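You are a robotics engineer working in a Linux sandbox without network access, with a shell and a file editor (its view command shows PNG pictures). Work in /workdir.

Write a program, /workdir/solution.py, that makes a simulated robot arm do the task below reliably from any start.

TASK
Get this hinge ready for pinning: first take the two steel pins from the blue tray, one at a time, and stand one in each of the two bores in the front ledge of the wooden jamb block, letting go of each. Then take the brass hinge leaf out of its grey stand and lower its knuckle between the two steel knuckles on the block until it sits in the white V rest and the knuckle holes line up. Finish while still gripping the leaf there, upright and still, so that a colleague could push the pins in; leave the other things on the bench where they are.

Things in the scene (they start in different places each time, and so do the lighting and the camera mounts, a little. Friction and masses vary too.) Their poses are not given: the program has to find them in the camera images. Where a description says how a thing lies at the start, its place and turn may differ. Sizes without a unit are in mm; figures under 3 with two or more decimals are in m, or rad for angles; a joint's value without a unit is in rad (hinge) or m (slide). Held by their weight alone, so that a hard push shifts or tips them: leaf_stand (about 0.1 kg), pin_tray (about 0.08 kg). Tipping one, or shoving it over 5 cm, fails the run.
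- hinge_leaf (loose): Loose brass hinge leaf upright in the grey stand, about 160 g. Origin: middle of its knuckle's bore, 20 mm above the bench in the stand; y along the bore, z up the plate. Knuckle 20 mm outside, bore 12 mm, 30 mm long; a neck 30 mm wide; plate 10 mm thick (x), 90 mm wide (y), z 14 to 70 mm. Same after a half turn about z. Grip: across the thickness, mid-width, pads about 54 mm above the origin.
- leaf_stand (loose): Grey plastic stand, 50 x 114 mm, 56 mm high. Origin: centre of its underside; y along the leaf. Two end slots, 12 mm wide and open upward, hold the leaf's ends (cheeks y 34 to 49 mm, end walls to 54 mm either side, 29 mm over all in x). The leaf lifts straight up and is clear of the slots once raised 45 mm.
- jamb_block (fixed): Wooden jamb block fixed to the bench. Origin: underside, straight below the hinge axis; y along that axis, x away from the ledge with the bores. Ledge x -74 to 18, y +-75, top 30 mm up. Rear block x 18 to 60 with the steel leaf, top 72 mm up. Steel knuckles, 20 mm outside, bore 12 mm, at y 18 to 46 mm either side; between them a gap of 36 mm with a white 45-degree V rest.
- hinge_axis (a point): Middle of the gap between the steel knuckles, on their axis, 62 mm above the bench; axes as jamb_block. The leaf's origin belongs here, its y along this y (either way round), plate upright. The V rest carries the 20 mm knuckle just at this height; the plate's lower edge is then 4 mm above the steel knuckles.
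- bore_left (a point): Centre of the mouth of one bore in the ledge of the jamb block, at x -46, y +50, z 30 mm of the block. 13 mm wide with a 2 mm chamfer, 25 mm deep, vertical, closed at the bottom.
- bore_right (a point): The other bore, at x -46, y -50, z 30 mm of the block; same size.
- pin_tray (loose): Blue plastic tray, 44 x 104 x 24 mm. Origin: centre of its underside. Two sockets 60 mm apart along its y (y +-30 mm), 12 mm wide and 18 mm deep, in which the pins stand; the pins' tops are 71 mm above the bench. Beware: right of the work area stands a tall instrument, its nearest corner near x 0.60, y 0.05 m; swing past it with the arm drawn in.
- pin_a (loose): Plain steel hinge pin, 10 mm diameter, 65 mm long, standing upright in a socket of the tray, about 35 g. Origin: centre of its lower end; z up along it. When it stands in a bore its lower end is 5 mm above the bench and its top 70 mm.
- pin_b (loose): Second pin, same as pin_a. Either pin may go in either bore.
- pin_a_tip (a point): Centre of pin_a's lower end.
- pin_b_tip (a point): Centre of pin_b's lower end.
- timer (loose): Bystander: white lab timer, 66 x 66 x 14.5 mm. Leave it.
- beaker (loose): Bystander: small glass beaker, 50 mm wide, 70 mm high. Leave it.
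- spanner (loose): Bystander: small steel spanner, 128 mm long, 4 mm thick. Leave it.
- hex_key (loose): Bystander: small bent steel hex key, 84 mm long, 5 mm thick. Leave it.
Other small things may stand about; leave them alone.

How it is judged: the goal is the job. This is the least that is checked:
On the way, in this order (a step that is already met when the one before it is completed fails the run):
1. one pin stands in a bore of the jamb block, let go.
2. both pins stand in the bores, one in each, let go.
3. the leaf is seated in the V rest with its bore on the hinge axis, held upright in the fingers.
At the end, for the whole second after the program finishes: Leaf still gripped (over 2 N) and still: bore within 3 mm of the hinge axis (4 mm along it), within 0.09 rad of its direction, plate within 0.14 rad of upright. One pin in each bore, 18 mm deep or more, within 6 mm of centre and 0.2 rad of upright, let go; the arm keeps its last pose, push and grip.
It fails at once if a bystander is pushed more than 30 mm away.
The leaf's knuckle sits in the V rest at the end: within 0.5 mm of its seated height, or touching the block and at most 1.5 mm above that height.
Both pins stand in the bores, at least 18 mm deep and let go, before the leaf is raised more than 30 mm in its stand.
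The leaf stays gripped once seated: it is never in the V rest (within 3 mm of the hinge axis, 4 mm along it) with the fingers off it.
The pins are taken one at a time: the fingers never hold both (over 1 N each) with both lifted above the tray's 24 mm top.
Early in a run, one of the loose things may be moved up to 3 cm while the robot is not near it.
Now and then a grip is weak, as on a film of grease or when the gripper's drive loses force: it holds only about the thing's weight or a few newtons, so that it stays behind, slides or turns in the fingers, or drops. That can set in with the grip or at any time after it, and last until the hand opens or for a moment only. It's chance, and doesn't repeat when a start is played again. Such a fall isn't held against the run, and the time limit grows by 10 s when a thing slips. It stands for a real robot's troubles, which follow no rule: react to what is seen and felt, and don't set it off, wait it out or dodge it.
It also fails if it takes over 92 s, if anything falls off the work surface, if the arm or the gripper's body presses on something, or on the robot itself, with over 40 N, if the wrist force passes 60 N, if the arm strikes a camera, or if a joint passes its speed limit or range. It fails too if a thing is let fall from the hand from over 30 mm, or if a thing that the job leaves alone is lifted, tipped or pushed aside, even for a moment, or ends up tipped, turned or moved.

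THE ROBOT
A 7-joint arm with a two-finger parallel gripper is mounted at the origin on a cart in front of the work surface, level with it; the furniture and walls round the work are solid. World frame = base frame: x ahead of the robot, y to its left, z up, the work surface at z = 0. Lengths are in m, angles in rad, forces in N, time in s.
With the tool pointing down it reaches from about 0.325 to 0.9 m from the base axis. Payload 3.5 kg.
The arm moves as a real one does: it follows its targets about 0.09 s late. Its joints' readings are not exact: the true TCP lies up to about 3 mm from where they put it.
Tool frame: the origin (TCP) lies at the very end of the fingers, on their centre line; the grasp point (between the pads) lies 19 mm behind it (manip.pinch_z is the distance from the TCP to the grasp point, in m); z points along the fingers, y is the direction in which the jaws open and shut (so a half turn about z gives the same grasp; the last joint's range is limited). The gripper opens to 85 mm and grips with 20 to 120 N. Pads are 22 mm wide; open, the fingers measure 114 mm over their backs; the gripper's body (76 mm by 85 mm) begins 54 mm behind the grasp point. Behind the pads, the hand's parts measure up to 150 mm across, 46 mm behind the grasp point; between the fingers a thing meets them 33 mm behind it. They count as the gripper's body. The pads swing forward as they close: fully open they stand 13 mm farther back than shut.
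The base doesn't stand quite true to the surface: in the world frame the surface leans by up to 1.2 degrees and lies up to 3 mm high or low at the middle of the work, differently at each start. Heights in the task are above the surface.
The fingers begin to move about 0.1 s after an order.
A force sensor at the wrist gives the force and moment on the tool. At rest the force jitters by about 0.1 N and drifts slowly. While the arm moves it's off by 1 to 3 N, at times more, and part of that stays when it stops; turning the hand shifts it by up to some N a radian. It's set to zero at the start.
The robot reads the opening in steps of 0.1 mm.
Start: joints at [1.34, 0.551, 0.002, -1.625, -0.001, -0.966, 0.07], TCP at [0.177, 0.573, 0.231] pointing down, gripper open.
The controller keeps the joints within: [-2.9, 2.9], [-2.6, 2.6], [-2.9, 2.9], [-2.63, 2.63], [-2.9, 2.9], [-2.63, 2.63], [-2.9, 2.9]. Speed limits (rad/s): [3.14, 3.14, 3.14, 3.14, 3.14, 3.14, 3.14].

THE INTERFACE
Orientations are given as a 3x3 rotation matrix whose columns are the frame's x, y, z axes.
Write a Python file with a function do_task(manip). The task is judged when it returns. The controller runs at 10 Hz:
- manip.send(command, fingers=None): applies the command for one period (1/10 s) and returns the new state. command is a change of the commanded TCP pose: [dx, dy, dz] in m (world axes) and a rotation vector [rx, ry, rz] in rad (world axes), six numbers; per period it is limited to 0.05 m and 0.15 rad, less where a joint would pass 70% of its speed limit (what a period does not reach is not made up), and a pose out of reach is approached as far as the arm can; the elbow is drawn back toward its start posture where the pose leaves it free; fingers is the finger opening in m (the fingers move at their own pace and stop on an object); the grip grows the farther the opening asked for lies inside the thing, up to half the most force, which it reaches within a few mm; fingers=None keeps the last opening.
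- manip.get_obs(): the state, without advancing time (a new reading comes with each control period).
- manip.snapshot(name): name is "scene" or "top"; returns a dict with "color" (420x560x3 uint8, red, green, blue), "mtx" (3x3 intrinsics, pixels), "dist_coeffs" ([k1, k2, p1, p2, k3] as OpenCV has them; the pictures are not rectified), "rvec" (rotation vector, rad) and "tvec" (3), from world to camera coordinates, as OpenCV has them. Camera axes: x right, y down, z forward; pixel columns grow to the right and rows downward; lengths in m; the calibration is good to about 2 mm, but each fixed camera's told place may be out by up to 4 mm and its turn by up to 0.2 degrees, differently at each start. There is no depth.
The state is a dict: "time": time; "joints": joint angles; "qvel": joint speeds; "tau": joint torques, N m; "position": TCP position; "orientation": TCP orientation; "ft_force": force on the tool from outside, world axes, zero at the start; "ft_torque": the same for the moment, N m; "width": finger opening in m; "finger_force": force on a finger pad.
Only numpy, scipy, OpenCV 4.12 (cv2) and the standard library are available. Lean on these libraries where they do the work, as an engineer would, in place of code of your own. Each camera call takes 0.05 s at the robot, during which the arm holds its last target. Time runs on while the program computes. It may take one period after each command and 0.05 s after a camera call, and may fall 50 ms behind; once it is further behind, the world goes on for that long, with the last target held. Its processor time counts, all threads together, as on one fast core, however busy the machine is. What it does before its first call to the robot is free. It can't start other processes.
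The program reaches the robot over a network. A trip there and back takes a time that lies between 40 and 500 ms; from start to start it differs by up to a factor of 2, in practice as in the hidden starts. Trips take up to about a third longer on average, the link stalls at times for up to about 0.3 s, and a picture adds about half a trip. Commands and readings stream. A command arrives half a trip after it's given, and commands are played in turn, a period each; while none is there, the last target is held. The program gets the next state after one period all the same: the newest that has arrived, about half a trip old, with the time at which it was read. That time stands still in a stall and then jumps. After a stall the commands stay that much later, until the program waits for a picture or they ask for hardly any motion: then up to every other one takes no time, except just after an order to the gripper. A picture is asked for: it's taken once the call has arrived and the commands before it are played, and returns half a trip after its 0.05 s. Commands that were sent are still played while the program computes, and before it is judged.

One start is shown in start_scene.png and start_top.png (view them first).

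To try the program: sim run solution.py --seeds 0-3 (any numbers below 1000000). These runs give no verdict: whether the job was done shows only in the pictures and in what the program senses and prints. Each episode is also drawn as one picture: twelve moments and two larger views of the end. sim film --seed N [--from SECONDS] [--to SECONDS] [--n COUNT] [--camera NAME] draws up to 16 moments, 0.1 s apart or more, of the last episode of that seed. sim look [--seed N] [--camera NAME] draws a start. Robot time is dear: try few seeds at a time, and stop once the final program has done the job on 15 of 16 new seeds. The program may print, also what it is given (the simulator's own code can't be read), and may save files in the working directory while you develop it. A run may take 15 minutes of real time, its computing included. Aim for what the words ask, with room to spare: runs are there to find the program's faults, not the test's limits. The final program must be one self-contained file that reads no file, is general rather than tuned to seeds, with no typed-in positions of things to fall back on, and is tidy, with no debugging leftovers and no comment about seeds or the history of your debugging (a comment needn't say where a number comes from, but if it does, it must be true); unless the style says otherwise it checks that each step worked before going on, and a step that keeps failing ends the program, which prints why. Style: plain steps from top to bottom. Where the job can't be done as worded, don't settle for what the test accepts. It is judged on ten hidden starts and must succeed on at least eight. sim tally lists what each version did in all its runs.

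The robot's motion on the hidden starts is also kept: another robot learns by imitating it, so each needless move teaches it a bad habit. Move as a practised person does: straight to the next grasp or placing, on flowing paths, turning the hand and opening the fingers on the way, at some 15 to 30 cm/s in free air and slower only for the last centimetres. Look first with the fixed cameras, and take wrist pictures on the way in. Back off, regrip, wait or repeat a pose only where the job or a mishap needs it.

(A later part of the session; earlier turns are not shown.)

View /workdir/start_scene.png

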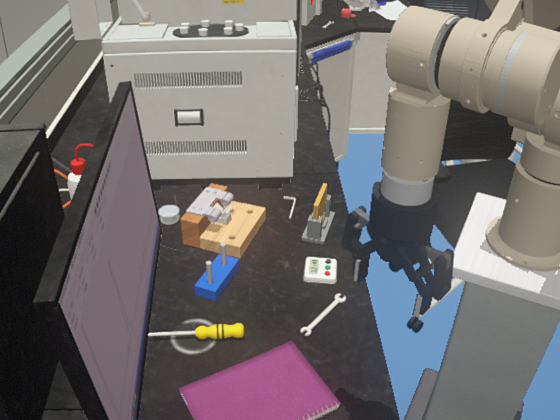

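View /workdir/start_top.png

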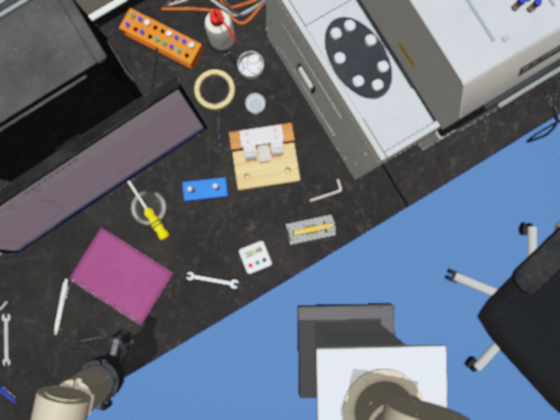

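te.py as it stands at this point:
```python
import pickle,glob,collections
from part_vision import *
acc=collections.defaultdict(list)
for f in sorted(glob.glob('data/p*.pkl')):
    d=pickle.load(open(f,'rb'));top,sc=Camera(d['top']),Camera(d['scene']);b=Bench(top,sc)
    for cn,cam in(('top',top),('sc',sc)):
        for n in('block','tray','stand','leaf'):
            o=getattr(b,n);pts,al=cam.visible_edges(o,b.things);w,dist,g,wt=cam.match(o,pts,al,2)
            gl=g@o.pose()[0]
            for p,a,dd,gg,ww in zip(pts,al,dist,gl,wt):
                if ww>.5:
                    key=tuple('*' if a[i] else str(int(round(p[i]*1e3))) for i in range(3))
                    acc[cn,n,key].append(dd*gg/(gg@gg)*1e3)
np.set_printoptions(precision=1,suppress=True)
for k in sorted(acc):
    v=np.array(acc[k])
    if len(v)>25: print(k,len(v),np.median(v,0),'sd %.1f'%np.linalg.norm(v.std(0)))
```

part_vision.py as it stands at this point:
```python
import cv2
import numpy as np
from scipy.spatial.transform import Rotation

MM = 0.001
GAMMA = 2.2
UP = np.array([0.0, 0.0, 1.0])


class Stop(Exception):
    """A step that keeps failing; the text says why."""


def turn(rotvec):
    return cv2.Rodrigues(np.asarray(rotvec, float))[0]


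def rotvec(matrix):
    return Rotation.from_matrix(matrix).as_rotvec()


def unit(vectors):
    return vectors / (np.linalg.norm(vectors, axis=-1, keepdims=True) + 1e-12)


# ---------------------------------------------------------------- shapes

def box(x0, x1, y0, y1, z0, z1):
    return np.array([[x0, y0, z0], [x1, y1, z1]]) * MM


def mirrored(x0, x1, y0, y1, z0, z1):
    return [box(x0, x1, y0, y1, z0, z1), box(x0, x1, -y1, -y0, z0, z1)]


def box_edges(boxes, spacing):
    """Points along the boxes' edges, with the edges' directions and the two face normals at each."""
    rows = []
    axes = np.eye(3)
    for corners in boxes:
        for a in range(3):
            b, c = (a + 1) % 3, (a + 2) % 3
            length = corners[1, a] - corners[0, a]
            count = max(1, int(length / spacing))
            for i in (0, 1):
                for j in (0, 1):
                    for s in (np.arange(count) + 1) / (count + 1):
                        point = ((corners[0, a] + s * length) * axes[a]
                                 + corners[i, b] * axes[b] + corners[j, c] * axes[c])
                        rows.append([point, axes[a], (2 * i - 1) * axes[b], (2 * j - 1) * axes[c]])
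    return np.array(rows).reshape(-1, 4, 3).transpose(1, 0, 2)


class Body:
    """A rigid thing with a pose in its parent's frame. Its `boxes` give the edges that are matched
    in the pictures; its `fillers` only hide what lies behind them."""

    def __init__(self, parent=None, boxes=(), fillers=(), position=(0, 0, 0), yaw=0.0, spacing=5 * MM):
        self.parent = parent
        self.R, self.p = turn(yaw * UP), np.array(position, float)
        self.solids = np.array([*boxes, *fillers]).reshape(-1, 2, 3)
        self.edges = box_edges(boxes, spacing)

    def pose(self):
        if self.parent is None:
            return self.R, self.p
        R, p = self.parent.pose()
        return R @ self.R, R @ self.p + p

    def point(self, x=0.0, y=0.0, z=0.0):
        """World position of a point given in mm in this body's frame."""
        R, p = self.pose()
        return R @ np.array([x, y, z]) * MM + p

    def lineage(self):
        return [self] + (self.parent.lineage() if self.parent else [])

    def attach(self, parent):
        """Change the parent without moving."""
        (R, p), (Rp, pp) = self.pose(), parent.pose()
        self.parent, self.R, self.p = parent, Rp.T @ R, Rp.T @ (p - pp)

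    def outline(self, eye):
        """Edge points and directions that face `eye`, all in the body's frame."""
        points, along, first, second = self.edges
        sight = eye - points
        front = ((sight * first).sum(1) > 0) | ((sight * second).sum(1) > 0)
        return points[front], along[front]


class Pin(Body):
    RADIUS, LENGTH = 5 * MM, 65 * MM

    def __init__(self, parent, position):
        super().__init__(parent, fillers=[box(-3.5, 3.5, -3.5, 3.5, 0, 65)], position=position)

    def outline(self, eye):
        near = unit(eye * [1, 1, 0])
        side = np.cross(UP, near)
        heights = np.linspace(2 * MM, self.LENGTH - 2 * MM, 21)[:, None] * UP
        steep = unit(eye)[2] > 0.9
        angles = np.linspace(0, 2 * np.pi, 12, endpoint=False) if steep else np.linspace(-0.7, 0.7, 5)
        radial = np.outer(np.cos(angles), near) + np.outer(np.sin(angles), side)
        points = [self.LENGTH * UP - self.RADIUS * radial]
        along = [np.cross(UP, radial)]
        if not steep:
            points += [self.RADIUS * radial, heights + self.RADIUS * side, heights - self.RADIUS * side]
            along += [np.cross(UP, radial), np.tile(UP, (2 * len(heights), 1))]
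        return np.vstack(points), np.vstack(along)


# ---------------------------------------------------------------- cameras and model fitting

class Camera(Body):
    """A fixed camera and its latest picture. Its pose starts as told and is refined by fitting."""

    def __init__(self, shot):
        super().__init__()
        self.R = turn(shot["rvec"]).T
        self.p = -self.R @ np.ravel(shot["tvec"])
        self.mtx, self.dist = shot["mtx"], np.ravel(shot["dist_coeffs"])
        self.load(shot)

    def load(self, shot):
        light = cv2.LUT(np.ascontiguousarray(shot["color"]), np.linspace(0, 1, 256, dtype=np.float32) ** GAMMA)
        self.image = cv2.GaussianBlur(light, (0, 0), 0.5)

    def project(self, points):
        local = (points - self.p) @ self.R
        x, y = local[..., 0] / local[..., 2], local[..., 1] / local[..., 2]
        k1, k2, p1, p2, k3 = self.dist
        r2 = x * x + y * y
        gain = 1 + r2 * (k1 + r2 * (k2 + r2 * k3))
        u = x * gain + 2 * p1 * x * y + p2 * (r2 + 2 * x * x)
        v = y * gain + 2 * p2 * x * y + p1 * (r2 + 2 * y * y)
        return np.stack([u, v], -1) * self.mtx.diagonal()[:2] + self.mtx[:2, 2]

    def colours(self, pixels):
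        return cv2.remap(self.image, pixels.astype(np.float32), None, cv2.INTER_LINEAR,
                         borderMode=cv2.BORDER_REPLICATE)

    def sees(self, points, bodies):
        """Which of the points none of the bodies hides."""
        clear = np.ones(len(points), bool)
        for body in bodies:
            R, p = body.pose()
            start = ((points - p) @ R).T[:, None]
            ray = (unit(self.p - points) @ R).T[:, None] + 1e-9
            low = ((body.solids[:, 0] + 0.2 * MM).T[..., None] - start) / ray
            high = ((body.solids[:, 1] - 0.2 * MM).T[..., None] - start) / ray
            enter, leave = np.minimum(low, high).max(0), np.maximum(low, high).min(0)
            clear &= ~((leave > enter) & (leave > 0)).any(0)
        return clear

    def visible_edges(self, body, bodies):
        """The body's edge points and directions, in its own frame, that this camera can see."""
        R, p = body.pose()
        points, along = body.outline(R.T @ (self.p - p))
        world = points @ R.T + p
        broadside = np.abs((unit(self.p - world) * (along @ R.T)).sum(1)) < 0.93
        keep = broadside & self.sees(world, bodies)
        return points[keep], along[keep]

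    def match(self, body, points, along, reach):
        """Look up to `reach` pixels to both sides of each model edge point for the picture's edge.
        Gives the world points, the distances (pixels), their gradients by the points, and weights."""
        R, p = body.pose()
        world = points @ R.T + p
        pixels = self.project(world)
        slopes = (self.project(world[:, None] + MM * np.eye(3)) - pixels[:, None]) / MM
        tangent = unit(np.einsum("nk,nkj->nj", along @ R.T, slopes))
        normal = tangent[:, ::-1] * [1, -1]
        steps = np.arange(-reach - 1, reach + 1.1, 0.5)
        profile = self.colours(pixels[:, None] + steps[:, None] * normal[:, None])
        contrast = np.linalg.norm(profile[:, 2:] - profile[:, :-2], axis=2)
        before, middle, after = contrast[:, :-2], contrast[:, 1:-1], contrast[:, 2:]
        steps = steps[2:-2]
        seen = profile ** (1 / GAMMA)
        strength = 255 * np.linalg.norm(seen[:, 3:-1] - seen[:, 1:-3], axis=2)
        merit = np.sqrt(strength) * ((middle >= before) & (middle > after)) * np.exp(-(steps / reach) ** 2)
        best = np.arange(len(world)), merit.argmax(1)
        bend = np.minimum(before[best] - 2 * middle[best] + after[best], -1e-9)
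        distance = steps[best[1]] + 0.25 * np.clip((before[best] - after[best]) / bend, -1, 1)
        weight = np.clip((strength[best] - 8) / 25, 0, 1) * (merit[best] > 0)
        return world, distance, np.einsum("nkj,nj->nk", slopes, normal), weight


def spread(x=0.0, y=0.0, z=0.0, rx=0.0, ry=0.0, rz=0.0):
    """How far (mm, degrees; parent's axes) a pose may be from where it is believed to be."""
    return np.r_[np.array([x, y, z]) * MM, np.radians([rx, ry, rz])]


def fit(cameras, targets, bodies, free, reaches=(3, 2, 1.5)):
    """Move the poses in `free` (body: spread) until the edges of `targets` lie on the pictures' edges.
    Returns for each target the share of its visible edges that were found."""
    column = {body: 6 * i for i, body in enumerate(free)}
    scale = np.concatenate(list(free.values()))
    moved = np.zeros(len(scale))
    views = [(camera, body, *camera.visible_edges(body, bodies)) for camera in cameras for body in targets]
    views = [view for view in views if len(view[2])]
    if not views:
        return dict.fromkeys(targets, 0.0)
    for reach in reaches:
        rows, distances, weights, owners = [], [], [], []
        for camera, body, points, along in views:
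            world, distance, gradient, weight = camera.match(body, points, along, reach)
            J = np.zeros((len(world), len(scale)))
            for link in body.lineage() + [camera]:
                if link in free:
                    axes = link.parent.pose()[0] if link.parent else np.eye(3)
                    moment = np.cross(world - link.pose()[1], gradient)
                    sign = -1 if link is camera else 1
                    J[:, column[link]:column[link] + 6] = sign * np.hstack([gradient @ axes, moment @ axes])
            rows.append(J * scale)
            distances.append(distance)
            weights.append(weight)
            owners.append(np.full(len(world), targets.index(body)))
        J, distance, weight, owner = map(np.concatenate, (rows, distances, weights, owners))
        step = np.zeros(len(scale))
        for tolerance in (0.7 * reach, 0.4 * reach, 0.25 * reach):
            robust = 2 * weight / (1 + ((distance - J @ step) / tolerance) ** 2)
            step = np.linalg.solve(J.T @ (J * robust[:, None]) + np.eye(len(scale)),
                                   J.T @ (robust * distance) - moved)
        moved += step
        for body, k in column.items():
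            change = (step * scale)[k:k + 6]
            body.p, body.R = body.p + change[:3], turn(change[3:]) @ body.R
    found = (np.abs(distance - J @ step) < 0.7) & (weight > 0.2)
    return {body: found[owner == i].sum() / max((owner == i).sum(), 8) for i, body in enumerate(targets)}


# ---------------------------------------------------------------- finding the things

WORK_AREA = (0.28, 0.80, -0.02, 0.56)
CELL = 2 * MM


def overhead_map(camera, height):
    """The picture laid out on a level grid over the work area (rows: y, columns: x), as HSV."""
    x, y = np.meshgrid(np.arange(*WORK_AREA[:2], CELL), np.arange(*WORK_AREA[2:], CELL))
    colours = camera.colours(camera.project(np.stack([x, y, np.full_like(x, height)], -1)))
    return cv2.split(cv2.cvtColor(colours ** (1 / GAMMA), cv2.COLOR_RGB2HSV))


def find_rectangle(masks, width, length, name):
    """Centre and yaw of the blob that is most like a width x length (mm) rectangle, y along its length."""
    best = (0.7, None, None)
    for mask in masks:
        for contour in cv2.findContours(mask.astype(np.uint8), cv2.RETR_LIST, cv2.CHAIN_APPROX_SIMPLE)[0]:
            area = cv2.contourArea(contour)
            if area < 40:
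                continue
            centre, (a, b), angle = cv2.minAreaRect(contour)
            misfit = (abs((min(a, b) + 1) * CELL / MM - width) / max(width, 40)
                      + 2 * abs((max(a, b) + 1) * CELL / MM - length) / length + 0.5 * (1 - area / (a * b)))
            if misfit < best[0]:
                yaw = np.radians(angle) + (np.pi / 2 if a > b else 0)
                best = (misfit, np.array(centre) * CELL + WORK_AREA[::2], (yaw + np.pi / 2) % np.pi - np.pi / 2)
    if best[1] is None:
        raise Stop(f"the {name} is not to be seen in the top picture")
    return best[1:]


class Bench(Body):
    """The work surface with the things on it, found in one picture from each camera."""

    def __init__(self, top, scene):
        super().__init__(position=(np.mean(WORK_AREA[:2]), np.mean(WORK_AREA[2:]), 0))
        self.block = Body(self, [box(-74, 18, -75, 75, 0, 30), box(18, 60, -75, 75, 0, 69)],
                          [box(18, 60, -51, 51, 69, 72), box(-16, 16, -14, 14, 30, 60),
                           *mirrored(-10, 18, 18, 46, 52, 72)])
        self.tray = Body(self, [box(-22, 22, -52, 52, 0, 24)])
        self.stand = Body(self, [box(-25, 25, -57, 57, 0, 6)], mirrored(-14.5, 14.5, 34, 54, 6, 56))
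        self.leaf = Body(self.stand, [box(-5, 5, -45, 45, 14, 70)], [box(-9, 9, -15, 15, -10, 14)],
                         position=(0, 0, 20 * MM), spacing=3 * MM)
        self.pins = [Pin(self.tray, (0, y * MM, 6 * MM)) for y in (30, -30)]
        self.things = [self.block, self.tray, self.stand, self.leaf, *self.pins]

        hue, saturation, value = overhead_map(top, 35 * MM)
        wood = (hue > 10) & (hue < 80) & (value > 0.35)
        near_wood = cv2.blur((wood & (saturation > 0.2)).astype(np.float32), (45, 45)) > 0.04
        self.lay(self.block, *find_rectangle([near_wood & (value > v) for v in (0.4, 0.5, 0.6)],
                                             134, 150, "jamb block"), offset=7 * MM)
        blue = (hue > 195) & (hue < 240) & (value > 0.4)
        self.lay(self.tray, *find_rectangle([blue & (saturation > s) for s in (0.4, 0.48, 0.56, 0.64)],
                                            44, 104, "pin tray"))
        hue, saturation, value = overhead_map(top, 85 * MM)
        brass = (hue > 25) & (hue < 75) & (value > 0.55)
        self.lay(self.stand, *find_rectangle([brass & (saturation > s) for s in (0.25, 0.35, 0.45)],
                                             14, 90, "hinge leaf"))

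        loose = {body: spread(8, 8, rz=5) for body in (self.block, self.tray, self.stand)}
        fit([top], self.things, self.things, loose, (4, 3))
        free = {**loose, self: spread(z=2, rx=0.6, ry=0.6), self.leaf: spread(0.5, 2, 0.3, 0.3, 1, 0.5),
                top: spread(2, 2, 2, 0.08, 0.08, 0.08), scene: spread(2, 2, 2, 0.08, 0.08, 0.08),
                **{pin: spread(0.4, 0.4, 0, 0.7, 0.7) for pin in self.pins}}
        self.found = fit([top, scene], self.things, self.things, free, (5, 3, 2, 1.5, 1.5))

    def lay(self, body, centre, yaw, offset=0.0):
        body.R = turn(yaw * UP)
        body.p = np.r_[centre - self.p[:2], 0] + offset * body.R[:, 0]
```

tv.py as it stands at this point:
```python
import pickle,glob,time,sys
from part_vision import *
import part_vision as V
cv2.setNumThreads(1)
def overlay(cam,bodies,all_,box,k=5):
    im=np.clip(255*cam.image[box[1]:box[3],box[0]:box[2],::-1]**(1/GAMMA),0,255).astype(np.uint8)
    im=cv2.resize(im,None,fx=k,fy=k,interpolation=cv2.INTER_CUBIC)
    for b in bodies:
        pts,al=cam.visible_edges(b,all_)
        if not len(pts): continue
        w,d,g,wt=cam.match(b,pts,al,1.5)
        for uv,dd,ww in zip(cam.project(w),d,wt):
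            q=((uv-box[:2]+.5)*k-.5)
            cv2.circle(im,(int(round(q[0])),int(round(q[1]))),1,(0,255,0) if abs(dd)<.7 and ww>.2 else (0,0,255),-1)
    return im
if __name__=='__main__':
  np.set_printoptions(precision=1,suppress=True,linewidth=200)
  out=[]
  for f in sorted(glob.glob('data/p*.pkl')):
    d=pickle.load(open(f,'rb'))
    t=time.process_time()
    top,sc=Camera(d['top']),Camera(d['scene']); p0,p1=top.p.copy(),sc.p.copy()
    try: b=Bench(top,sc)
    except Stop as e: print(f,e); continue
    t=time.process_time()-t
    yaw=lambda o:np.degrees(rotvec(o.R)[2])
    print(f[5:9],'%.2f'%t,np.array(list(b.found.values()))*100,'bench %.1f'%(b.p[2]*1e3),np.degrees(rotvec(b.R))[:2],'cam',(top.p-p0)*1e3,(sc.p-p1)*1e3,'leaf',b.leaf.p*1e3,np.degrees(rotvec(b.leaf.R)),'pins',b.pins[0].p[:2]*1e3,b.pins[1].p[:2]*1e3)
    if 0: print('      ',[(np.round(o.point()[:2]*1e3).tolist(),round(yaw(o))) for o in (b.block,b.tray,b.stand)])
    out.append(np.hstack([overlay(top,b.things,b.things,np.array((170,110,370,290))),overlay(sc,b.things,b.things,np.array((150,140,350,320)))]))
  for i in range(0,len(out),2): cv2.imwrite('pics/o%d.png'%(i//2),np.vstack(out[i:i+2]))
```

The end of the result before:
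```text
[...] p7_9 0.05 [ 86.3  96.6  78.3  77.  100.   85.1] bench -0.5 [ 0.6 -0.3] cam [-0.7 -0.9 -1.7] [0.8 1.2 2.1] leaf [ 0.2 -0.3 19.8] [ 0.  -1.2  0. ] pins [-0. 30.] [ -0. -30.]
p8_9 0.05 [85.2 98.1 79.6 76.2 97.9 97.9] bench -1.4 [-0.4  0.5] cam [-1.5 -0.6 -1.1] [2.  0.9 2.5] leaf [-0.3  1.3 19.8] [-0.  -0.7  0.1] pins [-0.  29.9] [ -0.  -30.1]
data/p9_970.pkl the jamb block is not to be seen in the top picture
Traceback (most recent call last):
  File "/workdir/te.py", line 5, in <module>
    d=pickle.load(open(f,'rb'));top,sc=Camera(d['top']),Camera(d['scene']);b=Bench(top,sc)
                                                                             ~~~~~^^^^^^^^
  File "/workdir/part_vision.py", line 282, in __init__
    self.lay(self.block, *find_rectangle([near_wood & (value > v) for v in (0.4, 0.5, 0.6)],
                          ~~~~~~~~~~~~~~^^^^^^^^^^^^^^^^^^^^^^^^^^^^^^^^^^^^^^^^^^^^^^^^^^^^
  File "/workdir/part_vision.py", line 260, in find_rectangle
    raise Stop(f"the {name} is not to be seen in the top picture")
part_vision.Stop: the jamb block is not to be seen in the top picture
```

```bash
cd /workdir; python3 - <<'E'
s=open('part_vision.py').read()
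i=s.index("WORK_AREA = ");j=s.index("class Bench")
s=s[:i]+'''WORK_AREA = (0.24, 0.80, -0.06, 0.60)
CELL = 4 * MM
DARK, GREY, STEEL = (0.22, 0.22, 0.22), (0.55, 0.55, 0.57), (0.83, 0.83, 0.85)
PINE, OAK, BLUE, BRASS = (0.9, 0.77, 0.57), (0.77, 0.53, 0.3), (0.27, 0.53, 0.92), (0.9, 0.78, 0.38)

# How the things look from above: coloured rectangles (x0, x1, y0, y1 in mm), the lowest first.
BLOCK_SKETCH = [(PINE, -74, 18, -75, 75), (OAK, 18, 60, -75, 75), (STEEL, -10, 60, -48, 48)]
TRAY_SKETCH = [(BLUE, -22, 22, -52, 52)]
STAND_SKETCH = [(GREY, -25, 25, -57, 57), (BRASS, -6, 6, -45, 45)]


def tints(colours):
    """Brightness and two colour differences; the colours count for more, as the lighting changes them less."""
    return cv2.transform(colours, np.array([[0.2, 0.2, 0.2], [1, 0, -1], [-0.5, 1, -0.5]], np.float32))


def find_sketch(camera, sketch, height, yaws):
    """World x, y and yaw at which the sketch, lying at this height, is most like the picture."""
    x, y = np.meshgrid(np.arange(*WORK_AREA[:2], CELL), np.arange(*WORK_AREA[2:], CELL))
    plan = tints(camera.colours(camera.project(np.stack([x, y, np.full_like(x, height)], -1))) ** (1 / GAMMA))
    half = int(max(np.abs(part[1:]).max() for part in sketch) * MM / CELL) + 3
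    grid = np.stack(np.meshgrid(*2 * [np.arange(-half, half + 1) * CELL / MM]), -1)
    best = (-np.inf,)
    for yaw in yaws:
        u, v = (grid @ turn(yaw * UP)[:2, :2]).transpose(2, 0, 1)
        template, mask = np.full((*u.shape, 3), DARK, np.float32), np.zeros(u.shape, bool)
        for colour, x0, x1, y0, y1 in sketch:
            outside = np.max([x0 - u, u - x1, y0 - v, v - y1], axis=0)
            template += np.clip(0.5 - outside * MM / CELL, 0, 1)[..., None] * (colour - template)
            mask |= outside < 10
        template = tints(template)
        template = (template - template[mask].mean(0)) * mask[..., None]
        _, score, _, corner = cv2.minMaxLoc(cv2.matchTemplate(plan, template, cv2.TM_CCORR))
        score /= np.linalg.norm(template)
        if score > best[0]:
            best = (score, (np.array(corner) + half) * CELL + WORK_AREA[::2], yaw)
    return best[1:]


'''+s[j:]
i=s.index("        hue, saturation, value = overhead_map(top, 35");j=s.index("        loose = {")
s=s[:i]+'''        yaws = np.radians(np.arange(-90, 90, 9))
        for body, sketch, height in ((self.block, BLOCK_SKETCH, 45), (self.tray, TRAY_SKETCH, 24),
                                     (self.stand, STAND_SKETCH, 60)):
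            centre, yaw = find_sketch(top, sketch, height * MM, yaws)
            body.R, body.p = turn(yaw * UP), np.r_[centre - self.p[:2], 0]

'''+s[j:]
s=s[:s.index("\n    def lay(")]
open('part_vision.py','w').write(s)
E
sed -i 's/if 0: print/print/' tv.py
OMP_NUM_THREADS=1 python3 tv.py; python3 te.py
```

```text
p0_8 0.20 [ 83.8  96.8  84.   90.2  97.9 100. ] bench 0.0 [0.6 0.3] cam [-1.7 -1.4 -1.6] [2.2 1.9 1.6] leaf [ 0.1  0.5 19.6] [ 0. -1.  0.] pins [ 0. 30.] [  0. -30.]
       [([622.0, 252.0], -12), ([511.0, 376.0], -23), ([463.0, 120.0], -4)]
p10_ 0.20 [ 83.9  97.7  77.7  85.1 100.   97.9] bench 0.3 [0.4 0.8] cam [-0.1 -0.7 -0.9] [0.  0.9 0.6] leaf [ 0.2  1.3 19.8] [-0.  -0.8  0. ] pins [-0.  29.9] [ -0.  -30.1]
       [([621.0, 323.0], -9), ([495.0, 360.0], -7), ([514.0, 171.0], 12)]
p11_ 0.20 [ 84.5  93.1  22.4  19.9 100.  100. ] bench -0.9 [-0.1  0.4] cam [ 1.1 -0.5 -1.6] [-1.7  0.8  2.5] leaf [-0.8  2.  20. ] [-0.1 -2.2 -0. ] pins [-0.1 30. ] [ -0. -30.]
       [([564.0, 308.0], -12), ([445.0, 191.0], 1), ([454.0, 527.0], -59)]
p12_ 0.20 [ 77.9  97.   17.   24.9  97.9 100. ] bench -0.3 [-1.2 -0.8] cam [ 0.1 -1.5  0. ] [-0.3  2.1  0.3] leaf [-0.4 -1.  19.9] [ 0.  -0.4  0.1] pins [ 0.1 30. ] [  0. -30.]
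       [([648.0, 298.0], -8), ([513.0, 281.0], -13), ([457.0, 531.0], -59)]
p13_ 0.20 [ 89.3  96.6  69.3  85.9 100.  100. ] bench -0.5 [0.1 0.8] cam [-0.7 -1.1 -0.8] [0.9 1.6 1.3] leaf [-0.2  1.6 19.6] [-0.1 -0.5  0.1] pins [-0. 30.] [ -0.  -30.1]
       [([638.0, 294.0], -6), ([454.0, 411.0], 15), ([444.0, 146.0], -17)]
p14_ 0.19 [ 84.5  97.3  79.3  76.8 100.  100. ] bench -0.4 [-0.4 -0.6] cam [ 0.8 -1.1 -1.5] [-1.3  1.5  1.9] leaf [ 0.1  0.8 19.8] [-0.  -0.5  0.1] pins [-0. 30.] [ -0.  -30.1]
       [([579.0, 232.0], 9), ([434.0, 240.0], -12), ([489.0, 402.0], 11)]
p15_ 0.20 [83.7 90.3 21.1 31.3 72.3 72.3] bench -2.0 [ 0.3 -0.2] cam [-0.4 -1.3 -0.6] [0.3 1.6 2.5] leaf [-0.5 -2.  20. ] [ 0.1 -0.5  0.1] pins [ 0. 30.] [ -0.1 -30. ]
       [([539.0, 199.0], -11), ([364.0, 246.0], 22), ([455.0, 531.0], -59)]
p1_8 0.20 [ 81.2  97.4  75.4  95.   97.9 100. ] bench -1.7 [-0.   0.9] cam [ 1.2 -1.7 -1.4] [-1.6  2.3  3.1] leaf [-0.2  0.8 19.7] [-0.  -0.6  0. ] pins [-0.  29.9] [ -0. -30.]
       [([638.0, 275.0], 11), ([475.0, 392.0], -7), ([483.0, 212.0], 6)]
p2_9 0.20 [ 85.   97.1  25.5  20.4  97.9 100. ] bench -0.3 [ 0.3 -0.8] cam [ 1.1  0.1 -1.6] [-1.7 -0.1  1.9] leaf [-0.8 -1.5 20. ] [ 0.  -1.8  0.1] pins [ 0. 30.] [  0. -30.]
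       [([624.0, 308.0], 2), ([491.0, 349.0], -1), ([459.0, 525.0], -59)]
p3_9 0.20 [87.5 99.4 81.  90.7 85.1 89.4] bench -2.2 [ 0.7 -0.1] cam [-0.8 -0.3 -2.1] [1.  0.3 4.2] leaf [-0.3  0.4 19.6] [ 0.1 -0.8  0. ] pins [-0.1 29.9] [  0. -30.]
       [([575.0, 217.0], -10), ([461.0, 356.0], -10), ([426.0, 195.0], -5)]
p4_9 0.20 [83.7 95.5 14.9 23.9 87.2 97.9] bench 1.2 [-0.6  0.8] cam [ 1.3 -0.9 -0.6] [-1.6  1.3 -0.6] leaf [-0.6  0.1 20. ] [-0.  -0.8  0.1] pins [ 0. 30.] [ -0.1 -30. ]
       [([595.0, 244.0], -11), ([472.0, 329.0], -3), ([455.0, 529.0], -58)]
p5_9 0.20 [ 85.   91.9  17.   28.9 100.  100. ] bench -1.1 [ 0.2 -0.2] cam [ 1.8 -1.  -0.2] [-2.5  1.3  1.3] leaf [-0.6 -0.6 19.8] [ 0.  -1.   0.1] pins [ 0.  29.9] [  0.1 -30.1]
       [([532.0, 258.0], -5), ([517.0, 94.0], -28), ([459.0, 529.0], -58)]
p6_9 0.19 [ 79.2 100.   18.8  32.8 100.  100. ] bench 1.0 [-0.   0.7] cam [ 1.2 -0.1 -0.7] [-1.6  0.1 -0.3] leaf [-0.2  3.6 20. ] [-0.1 -0.1  0.1] pins [-0.1 29.9] [ -0.1 -30.1]
       [([556.0, 365.0], -3), ([446.0, 140.0], 22), ([460.0, 530.0], -59)]
p7_9 0.19 [84.8 96.6 17.9 22.2 97.9 85.1] bench -0.4 [ 0.5 -0.4] cam [-0.4 -0.8 -1.3] [0.5 1.  1.6] leaf [-0.5 -1.  20. ] [ 0.  -1.   0.2] pins [-0. 30.] [ -0. -30.]
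       [([578.0, 322.0], -7), ([395.0, 383.0], -14), ([457.0, 530.0], -59)]
p8_9 0.19 [84.2 97.4 22.9 23.4 97.9 97.9] bench -0.7 [-0.3  0.7] cam [-1.3 -0.5 -1.5] [1.8 0.7 2.2] leaf [-0.8 -0.2 20.1] [ 0.  -2.1  0. ] pins [-0.  29.9] [ -0.1 -30.1]
       [([553.0, 280.0], 7), ([424.0, 152.0], -15), ([461.0, 530.0], -59)]
p9_9 0.19 [ 75.3  96.1  21.1  27.4 100.  100. ] bench 0.8 [-0.5  0.1] cam [ 1.4 -0.4 -1.2] [-1.9  0.5  0.4] leaf [-0.5 -0.8 20. ] [ 0.  -1.1  0.1] pins [ 0.  29.9] [  0. -30.]
       [([536.0, 334.0], 7), ([429.0, 168.0], -3), ([458.0, 530.0], -58)]
('sc', 'block', ('*', '-75', '30')) 270 [-0.  -0.2  0.2] sd 0.5
('sc', 'block', ('*', '-75', '69')) 128 [-0.   1.2 -1.5] sd 1.2
('sc', 'block', ('*', '75', '0')) 388 [-0.  -0.4  0.3] sd 0.7
('sc', 'block', ('*', '75', '30')) 264 [-0.   0.2 -0.2] sd 0.4
('sc', 'block', ('*', '75', '69')) 120 [-0.   1.2 -1.3] sd 0.7
('sc', 'block', ('-74', '*', '0')) 444 [ 0.2 -0.   0.1] sd 0.7
('sc', 'block', ('-74', '*', '30')) 476 [-0. -0. -0.] sd 0.6
('sc', 'block', ('-74', '-75', '*')) 93 [ 0.6  0.3 -0. ] sd 1.0
('sc', 'block', ('-74', '75', '*')) 28 [0.1 0.1 0. ] sd 1.5
('sc', 'block', ('18', '*', '30')) 167 [0.1 0.  0.1] sd 0.7
('sc', 'block', ('18', '*', '69')) 284 [-0.7 -0.  -0.6] sd 2.4
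('sc', 'block', ('18', '-75', '*')) 50 [ 1.2  0.9 -0. ] sd 1.2
('sc', 'block', ('18', '75', '*')) 204 [0.1 0.1 0. ] sd 1.1
('sc', 'block', ('60', '*', '69')) 144 [-0.9  0.  -0.8] sd 1.0
('sc', 'block', ('60', '75', '*')) 183 [-0.2 -0.2 -0. ] sd 0.6
('sc', 'leaf', ('-5', '*', '14')) 148 [-1.8 -0.  -1.1] sd 1.6
('sc', 'leaf', ('-5', '*', '70')) 221 [-0.2  0.  -0.1] sd 0.9
('sc', 'leaf', ('-5', '-45', '*')) 81 [ 0.1  0.1 -0. ] sd 1.0
('sc', 'leaf', ('-5', '45', '*')) 38 [-0.5 -0.3  0. ] sd 1.7
('sc', 'leaf', ('5', '*', '70')) 209 [-0.2  0.  -0.1] sd 0.8
('sc', 'leaf', ('5', '45', '*')) 66 [-0.4 -0.1 -0. ] sd 0.6
('sc', 'stand', ('*', '57', '0')) 59 [ 0. -0.  0.] sd 0.4
('sc', 'stand', ('*', '57', '6')) 99 [ 0.  -0.2  0. ] sd 1.7
('sc', 'stand', ('-25', '*', '0')) 195 [2.1 0.  0.9] sd 1.8
('sc', 'stand', ('-25', '*', '6')) 261 [ 0.4 -0.   0.2] sd 1.1
('sc', 'stand', ('25', '*', '6')) 31 [ 0.7 -0.   0.3] sd 0.7
('sc', 'tray', ('*', '-52', '24')) 96 [-0.  -0.2  0.2] sd 0.5
('sc', 'tray', ('*', '52', '0')) 125 [ 0.  0. -0.] sd 0.6
('sc', 'tray', ('*', '52', '24')) 114 [-0.   0.1 -0.1] sd 0.3
('sc', 'tray', ('-22', '*', '0')) 278 [-0.  0. -0.] sd 0.3
('sc', 'tray', ('-22', '*', '24')) 312 [-0.2 -0.  -0.1] sd 0.5
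('sc', 'tray', ('-22', '-52', '*')) 55 [ 0.1  0.1 -0. ] sd 1.2
('sc', 'tray', ('-22', '52', '*')) 27 [-0.2 -0.  -0. ] sd 1.9
('sc', 'tray', ('22', '*', '0')) 40 [ 0. -0. -0.] sd 0.3
('sc', 'tray', ('22', '*', '24')) 275 [ 0.2 -0.   0.1] sd 0.4
('sc', 'tray', ('22', '52', '*')) 60 [0. 0. 0.] sd 0.6
('top', 'block', ('*', '-75', '0')) 156 [-0.   0.1  0. ] sd 0.9
('top', 'block', ('*', '-75', '30')) 288 [-0.  -0.6  0. ] sd 0.4
('top', 'block', ('*', '-75', '69')) 128 [-0.  0. -0.] sd 0.4
('top', 'block', ('*', '75', '30')) 288 [0.  0.6 0. ] sd 0.4
('top', 'block', ('*', '75', '69')) 128 [-0.  -0.4 -0. ] sd 0.4
('top', 'block', ('-74', '*', '0')) 480 [ 0.8 -0.   0. ] sd 0.6
('top', 'block', ('-74', '*', '30')) 480 [-0.8  0.  -0. ] sd 0.4
('top', 'block', ('18', '*', '30')) 165 [-0.6 -0.  -0.1] sd 0.9
('top', 'block', ('18', '*', '69')) 300 [1.3 0.  0.1] sd 1.7
('top', 'block', ('60', '*', '69')) 136 [-0.5 -0.  -0.1] sd 0.5
('top', 'leaf', ('*', '45', '70')) 45 [ 0.  -0.6 -0.1] sd 1.5
('top', 'leaf', ('-5', '*', '14')) 115 [ 0.8 -0.   0. ] sd 1.2
('top', 'leaf', ('-5', '*', '70')) 463 [ 0.1 -0.   0. ] sd 0.9
('top', 'leaf', ('5', '*', '14')) 253 [-0.8  0.   0.1] sd 1.3
('top', 'leaf', ('5', '*', '70')) 188 [ 0.2 -0.   0. ] sd 0.9
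('top', 'stand', ('*', '-57', '6')) 32 [ 0.   0.6 -0. ] sd 1.1
('top', 'stand', ('*', '57', '0')) 30 [ 0.   0.1 -0. ] sd 1.4
('top', 'stand', ('*', '57', '6')) 52 [0.  0.2 0. ] sd 1.2
('top', 'stand', ('-25', '*', '0')) 88 [-0.3  0.  -0. ] sd 0.3
('top', 'stand', ('-25', '*', '6')) 302 [ 0.9  0.  -0.2] sd 1.6
('top', 'stand', ('25', '*', '0')) 67 [-0.9 -0.   0.1] sd 2.6
('top', 'stand', ('25', '*', '6')) 200 [-0.4 -0.  -0. ] sd 1.4
('top', 'tray', ('*', '-52', '0')) 72 [0.  0.2 0. ] sd 0.4
('top', 'tray', ('*', '-52', '24')) 127 [ 0.  -0.9 -0. ] sd 0.4
('top', 'tray', ('*', '52', '0')) 40 [-0.   0.2 -0. ] sd 0.3
('top', 'tray', ('*', '52', '24')) 128 [0.  0.7 0. ] sd 0.4
('top', 'tray', ('-22', '*', '0')) 140 [-0.1  0.  -0. ] sd 0.5
('top', 'tray', ('-22', '*', '24')) 319 [-0.7 -0.   0. ] sd 0.3
('top', 'tray', ('22', '*', '0')) 60 [ 0.2 -0.  -0. ] sd 0.4
('top', 'tray', ('22', '*', '24')) 320 [0.7 0.  0. ] sd 0.3
```

```bash
cd /workdir; python3 - <<'E'
s=open('part_vision.py').read()
s=s.replace('''    """World x, y and yaw at which the sketch, lying at this height, is most like the picture."""''','''    """Yields the world (x, y) and yaw at which the sketch, lying at this height, is like the picture; best first."""''')
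s=s.replace("    best = (-np.inf,)\n","    scores = []\n")
i=s.index("        _, score, _, corner");j=s.index("class Bench")
s=s[:i]+'''        scores.append(cv2.matchTemplate(plan, template / np.linalg.norm(template), cv2.TM_CCORR))
    scores = np.array(scores)
    for _ in range(6):
        k, row, column = np.unravel_index(scores.argmax(), scores.shape)
        yield (np.array([column, row]) + half) * CELL + WORK_AREA[::2], yaws[k]
        scores[:, max(row - 8, 0):row + 9, max(column - 8, 0):column + 9] = -np.inf


'''+s[j:]
i=s.index("        for body, sketch, height in");j=s.index("        free = {**loose")
s=s[:i]+'''        loose = {body: spread(8, 8, rz=5) for body in (self.block, self.tray, self.stand)}
        for name, parts, sketch, height in (("jamb block", [self.block], BLOCK_SKETCH, 45),
                                            ("pin tray", [self.tray, *self.pins], TRAY_SKETCH, 24),
                                            ("leaf stand", [self.stand, self.leaf], STAND_SKETCH, 45)):
            body = parts[0]
            for centre, yaw in find_sketch(top, sketch, height * MM, yaws):
                body.R, body.p = turn(yaw * UP), np.r_[centre - self.p[:2], 0]
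                self.tries.append(fit([top], parts, parts, {body: loose[body]}, (5, 4, 3, 2))[body])
                if self.tries[-1] > 0.55:
                    break
            else:
                raise Stop(f"the {name} is not to be seen in the top picture")
'''+s[j:]
s=s.replace("        yaws = np.r","        self.tries = []\n        yaws = np.r")
s=s.replace("-75, 75, 0, 69)","-75, 75, 0, 66)").replace("-51, 51, 69, 72","-51, 51, 66, 72")
open('part_vision.py','w').write(s)
E
sed -i "s/print('      ',/print('      ',np.array(b.tries)*100,/" tv.py
OMP_NUM_THREADS=1 python3 tv.py
cat > probe2_tail.py <<'E'

import pickle,os,time
def do_task(manip):
    log=[];shots=[]
    t0=manip.snapshot('top');s0=manip.snapshot('scene')
    top,sc=Camera(t0),Camera(s0);b=Bench(top,sc)
    o=manip.get_obs();cp,cR=o['position'].copy(),o['orientation'].copy()
    def go(p,R,T,w=None,hold=3):
        nonlocal cp,cR
        p0,R0=cp,cR;rv=rotvec(R@R0.T);n=int(T*10)
        for i in range(1,n+1+hold):
            u=min(i/n,1);s=u**3*(10-15*u+6*u*u)
            q=p0+s*(p-p0);Q=turn(rv*s)@R0
            o=manip.send(np.r_[q-cp,rotvec(Q@cR.T)],w);cp,cR=q,Q
            log.append((cp,cR,w,o))
    def snap():
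        s=manip.snapshot('scene');shots.append((s,manip.get_obs(),len(log)))
    def tool(p):
        y=unit(np.cross(sc.p-p,-UP));z=-UP
        if y[0]<0:y=-y
        return np.c_[np.cross(y,z),y,z]
    p=b.pins[0].point(z=85);R=tool(p)
    go(p+[0,0,.05],R,2,.04,0)
    go(p,R,.7,.04,8);snap()
    go(p,R,.1,.025,6);snap()
    go(p,R,.1,.01,6);snap()
    p=b.block.point(-46,50,100);go(p,R,1,.04,6);snap()
    go(p+[0,0,.03],R,.5,.04,0)
    p=b.leaf.point(z=100);go(p,R,1.2,.04,6);snap()
    y=b.leaf.pose()[0][:,0];R=np.c_[np.cross(y,-b.R[:,2]),y,-b.R[:,2]]
    go(p,R,1,.04,6);snap()
    pickle.dump(dict(top=t0,scene=s0,log=log,shots=shots),open('data/q%d.pkl'%os.getpid(),'wb'))
    print(os.getpid())
E
cat part_vision.py probe2_tail.py > probe2.py; sim run probe2.py --seeds 0-1
```

```text
p0_8 0.22 [ 89.7  96.8  83.4  90.2  97.9 100. ] bench 0.7 [0.6 0.1] cam [-1.9 -1.1 -2.1] [2.4 1.6 1.4] leaf [ 0.2  0.5 19.6] [ 0.  -0.8  0.1] pins [ 0. 30.] [  0.1 -30. ]
       [ 87.4 100.  100. ] [([621.0, 253.0], -12), ([511.0, 376.0], -23), ([462.0, 121.0], -4)]
p10_ 0.22 [ 89.4  97.7  77.1  85.1 100.   97.9] bench 0.9 [0.4 0.6] cam [-0.2 -0.5 -1.2] [0.3 0.6 0.3] leaf [ 0.3  1.4 19.8] [-0.  -0.6  0. ] pins [ 0.  29.9] [  0.  -30.1]
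       [ 92.1 100.   94.4] [([620.0, 324.0], -9), ([494.0, 360.0], -7), ([514.0, 171.0], 12)]
p11_ 0.23 [ 88.4  93.1  77.1  87.5 100.   95.7] bench -1.1 [-0.5 -0.3] cam [ 0.4 -0.2 -1.1] [-0.8  0.4  2.2] leaf [-0.2  1.6 19.7] [ 0.  -0.2  0. ] pins [ 0.  29.9] [  0.1 -30. ]
       [ 89.5 100.    5.7  95.6] [([564.0, 308.0], -12), ([445.0, 191.0], 0), ([428.0, 404.0], -5)]
p12_ 0.23 [ 83.5  97.   57.4  77.   97.9 100. ] bench 0.3 [-0.7 -0.8] cam [ 0.  -1.5 -1.2] [-0.1  2.2  0.9] leaf [-0.2  2.  19.7] [-0.1 -0.8  0.2] pins [ 0.1 30. ] [  0. -30.]
       [ 79.8 100.    5.7  84.3] [([648.0, 298.0], -8), ([513.0, 281.0], -12), ([530.0, 84.0], -27)]
p13_ 0.23 [ 91.7  97.2  65.   84.3 100.  100. ] bench 0.7 [0.2 0.5] cam [-0.9 -0.6 -1.5] [1.2 0.9 0.8] leaf [-0.1  1.8 19.7] [-0.1 -0.2  0.1] pins [ 0.  29.9] [  0. -30.]
       [ 89.5 100.   83.8] [([638.0, 295.0], -6), ([454.0, 411.0], 15), ([444.0, 147.0], -17)]
p14_ 0.23 [ 88.2  97.3  79.3  75.9 100.  100. ] bench -0.1 [-0.3 -0.6] cam [ 0.7 -1.  -1.7] [-1.2  1.3  1.7] leaf [ 0.1  0.8 19.8] [-0.  -0.5  0.1] pins [-0. 30.] [ -0.  -30.1]
       [ 88.8 100.   97.8] [([579.0, 233.0], 9), ([434.0, 241.0], -12), ([489.0, 402.0], 11)]
p15_ 0.23 [90.3 91.6 68.9 87.6 72.3 68.1] bench -1.3 [ 0.9 -0.4] cam [-0.4 -1.5 -2.3] [0.5 2.1 3.6] leaf [ 0.7  1.6 19.7] [ 0.  -0.6  0.1] pins [ 0.1 30.1] [ -0. -30.]
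       [ 92.7 100.   98.9] [([540.0, 198.0], -11), ([365.0, 245.0], 22), ([509.0, 421.0], -13)]
p1_8 0.23 [ 85.6  97.4  75.4  95.   97.9 100. ] bench -0.9 [0.  0.8] cam [ 1.  -1.3 -1.9] [-1.4  1.9  2.8] leaf [-0.2  0.9 19.8] [-0.  -0.5  0. ] pins [-0. 30.] [  0. -30.]
       [88.  98.8 98.3] [([637.0, 276.0], 11), ([475.0, 392.0], -7), ([482.0, 213.0], 6)]
p2_9 0.23 [ 87.8  97.1  72.   82.2  97.9 100. ] bench -0.0 [-0.  -1.2] cam [ 0.5  0.7 -1.1] [-0.9 -0.9  1.2] leaf [-0.4  0.4 19.6] [-0.  -0.2 -0. ] pins [ 0.1 30. ] [  0.1 -30. ]
       [ 86.8 100.    5.7 100. ] [([624.0, 308.0], 2), ([491.0, 349.0], -1), ([512.0, 62.0], -15)]
p3_9 0.22 [93.  99.4 79.6 90.1 85.1 89.4] bench -1.7 [ 0.7 -0.2] cam [-0.9 -0.  -2.2] [ 1.1 -0.   3.9] leaf [-0.2  0.6 19.7] [ 0.1 -0.7  0. ] pins [-0.1 29.9] [  0. -30.]
       [ 94.  100.   95.3] [([575.0, 217.0], -10), ([461.0, 356.0], -10), ([426.0, 196.0], -5)]
p4_9 0.22 [90.5 96.1 68.3 92.6 91.5 97.9] bench 1.2 [-0.5  0.8] cam [ 0.8 -0.9 -1.1] [-1.2  1.3 -0.2] leaf [-0.3 -0.2 19.7] [ 0.  -0.5  0.2] pins [ 0. 30.] [ -0. -30.]
       [92.7 93.8 98.5] [([596.0, 243.0], -11), ([472.0, 329.0], -3), ([445.0, 158.0], -3)]
p5_9 0.23 [ 87.8  91.3  60.2  68.3 100.  100. ] bench -0.2 [0.7 0. ] cam [ 1.  -0.6 -0.4] [-1.4  0.8  0.6] leaf [-0.5 -0.4 19.7] [-0.1  0.6  0.3] pins [ 0. 30.] [  0. -30.]
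       [ 88.1  96.4   6.8 100. ] [([532.0, 259.0], -5), ([517.0, 95.0], -27), ([344.0, 323.0], -15)]
p6_9 0.22 [ 82.3 100.   80.2  92.7 100.  100. ] bench 1.8 [0.2 0.7] cam [ 0.9  0.2 -1.6] [-1.3 -0.1 -0.2] leaf [-0.5  1.3 19.8] [-0.   0.1  0.1] pins [-0.1 29.9] [ -0.1 -30.1]
       [ 82.5 100.   95.5] [([556.0, 366.0], -3), ([446.0, 140.0], 22), ([425.0, 422.0], -3)]
p7_9 0.23 [ 90.7  96.6  78.9  77.5 100.   85.1] bench 0.6 [ 0.8 -0.6] cam [-1.  -0.4 -2.2] [1.2 0.5 1.6] leaf [ 0.2 -0.1 19.8] [ 0.  -0.9  0. ] pins [ 0. 30.] [ -0. -30.]
       [91.  97.6 95.5] [([578.0, 323.0], -7), ([395.0, 384.0], -14), ([552.0, 155.0], 14)]
p8_9 0.22 [90.7 98.1 79.6 77.2 97.9 97.9] bench -0.8 [-0.4  0.4] cam [-1.7 -0.4 -1.5] [2.2 0.6 2.3] leaf [-0.3  1.3 19.8] [-0.  -0.7  0.1] pins [ 0.  29.9] [ -0.  -30.1]
       [ 92.1 100.    6.8  97.7] [([553.0, 280.0], 7), ([424.0, 152.0], -15), ([561.0, 456.0], 6)]
p9_9 0.22 [ 91.1  95.4  67.1  91.8 100.  100. ] bench 1.1 [-0.2  0.4] cam [ 0.8 -0.2 -1.9] [-1.3  0.4  0.7] leaf [-0.4  1.3 19.7] [-0.  -0.1  0.1] pins [ 0.  29.9] [  0. -30.]
       [ 87.5 100.   91. ] [([536.0, 334.0], 7), ([429.0, 168.0], -3), ([430.0, 428.0], -4)]
seed 0: ran (12.97 s, 0.19 s of it while the program computed)
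  peaks (forces smoothed over 0.04 s; joint_speed as a share of its limit): {'wrist_N': 1.51, 'joint_speed': 0.41}
  printed:
    1181
seed 1: ran (12.99 s, 0.18 s of it while the program computed)
  peaks (forces smoothed over 0.04 s; joint_speed as a share of its limit): {'wrist_N': 1.24, 'joint_speed': 0.37}
  printed:
    1182
seed 0 drawn, picture: /workdir/pics/film_18_0.png
seed 1 drawn, picture: /workdir/pics/film_18_1.png
2 run
```

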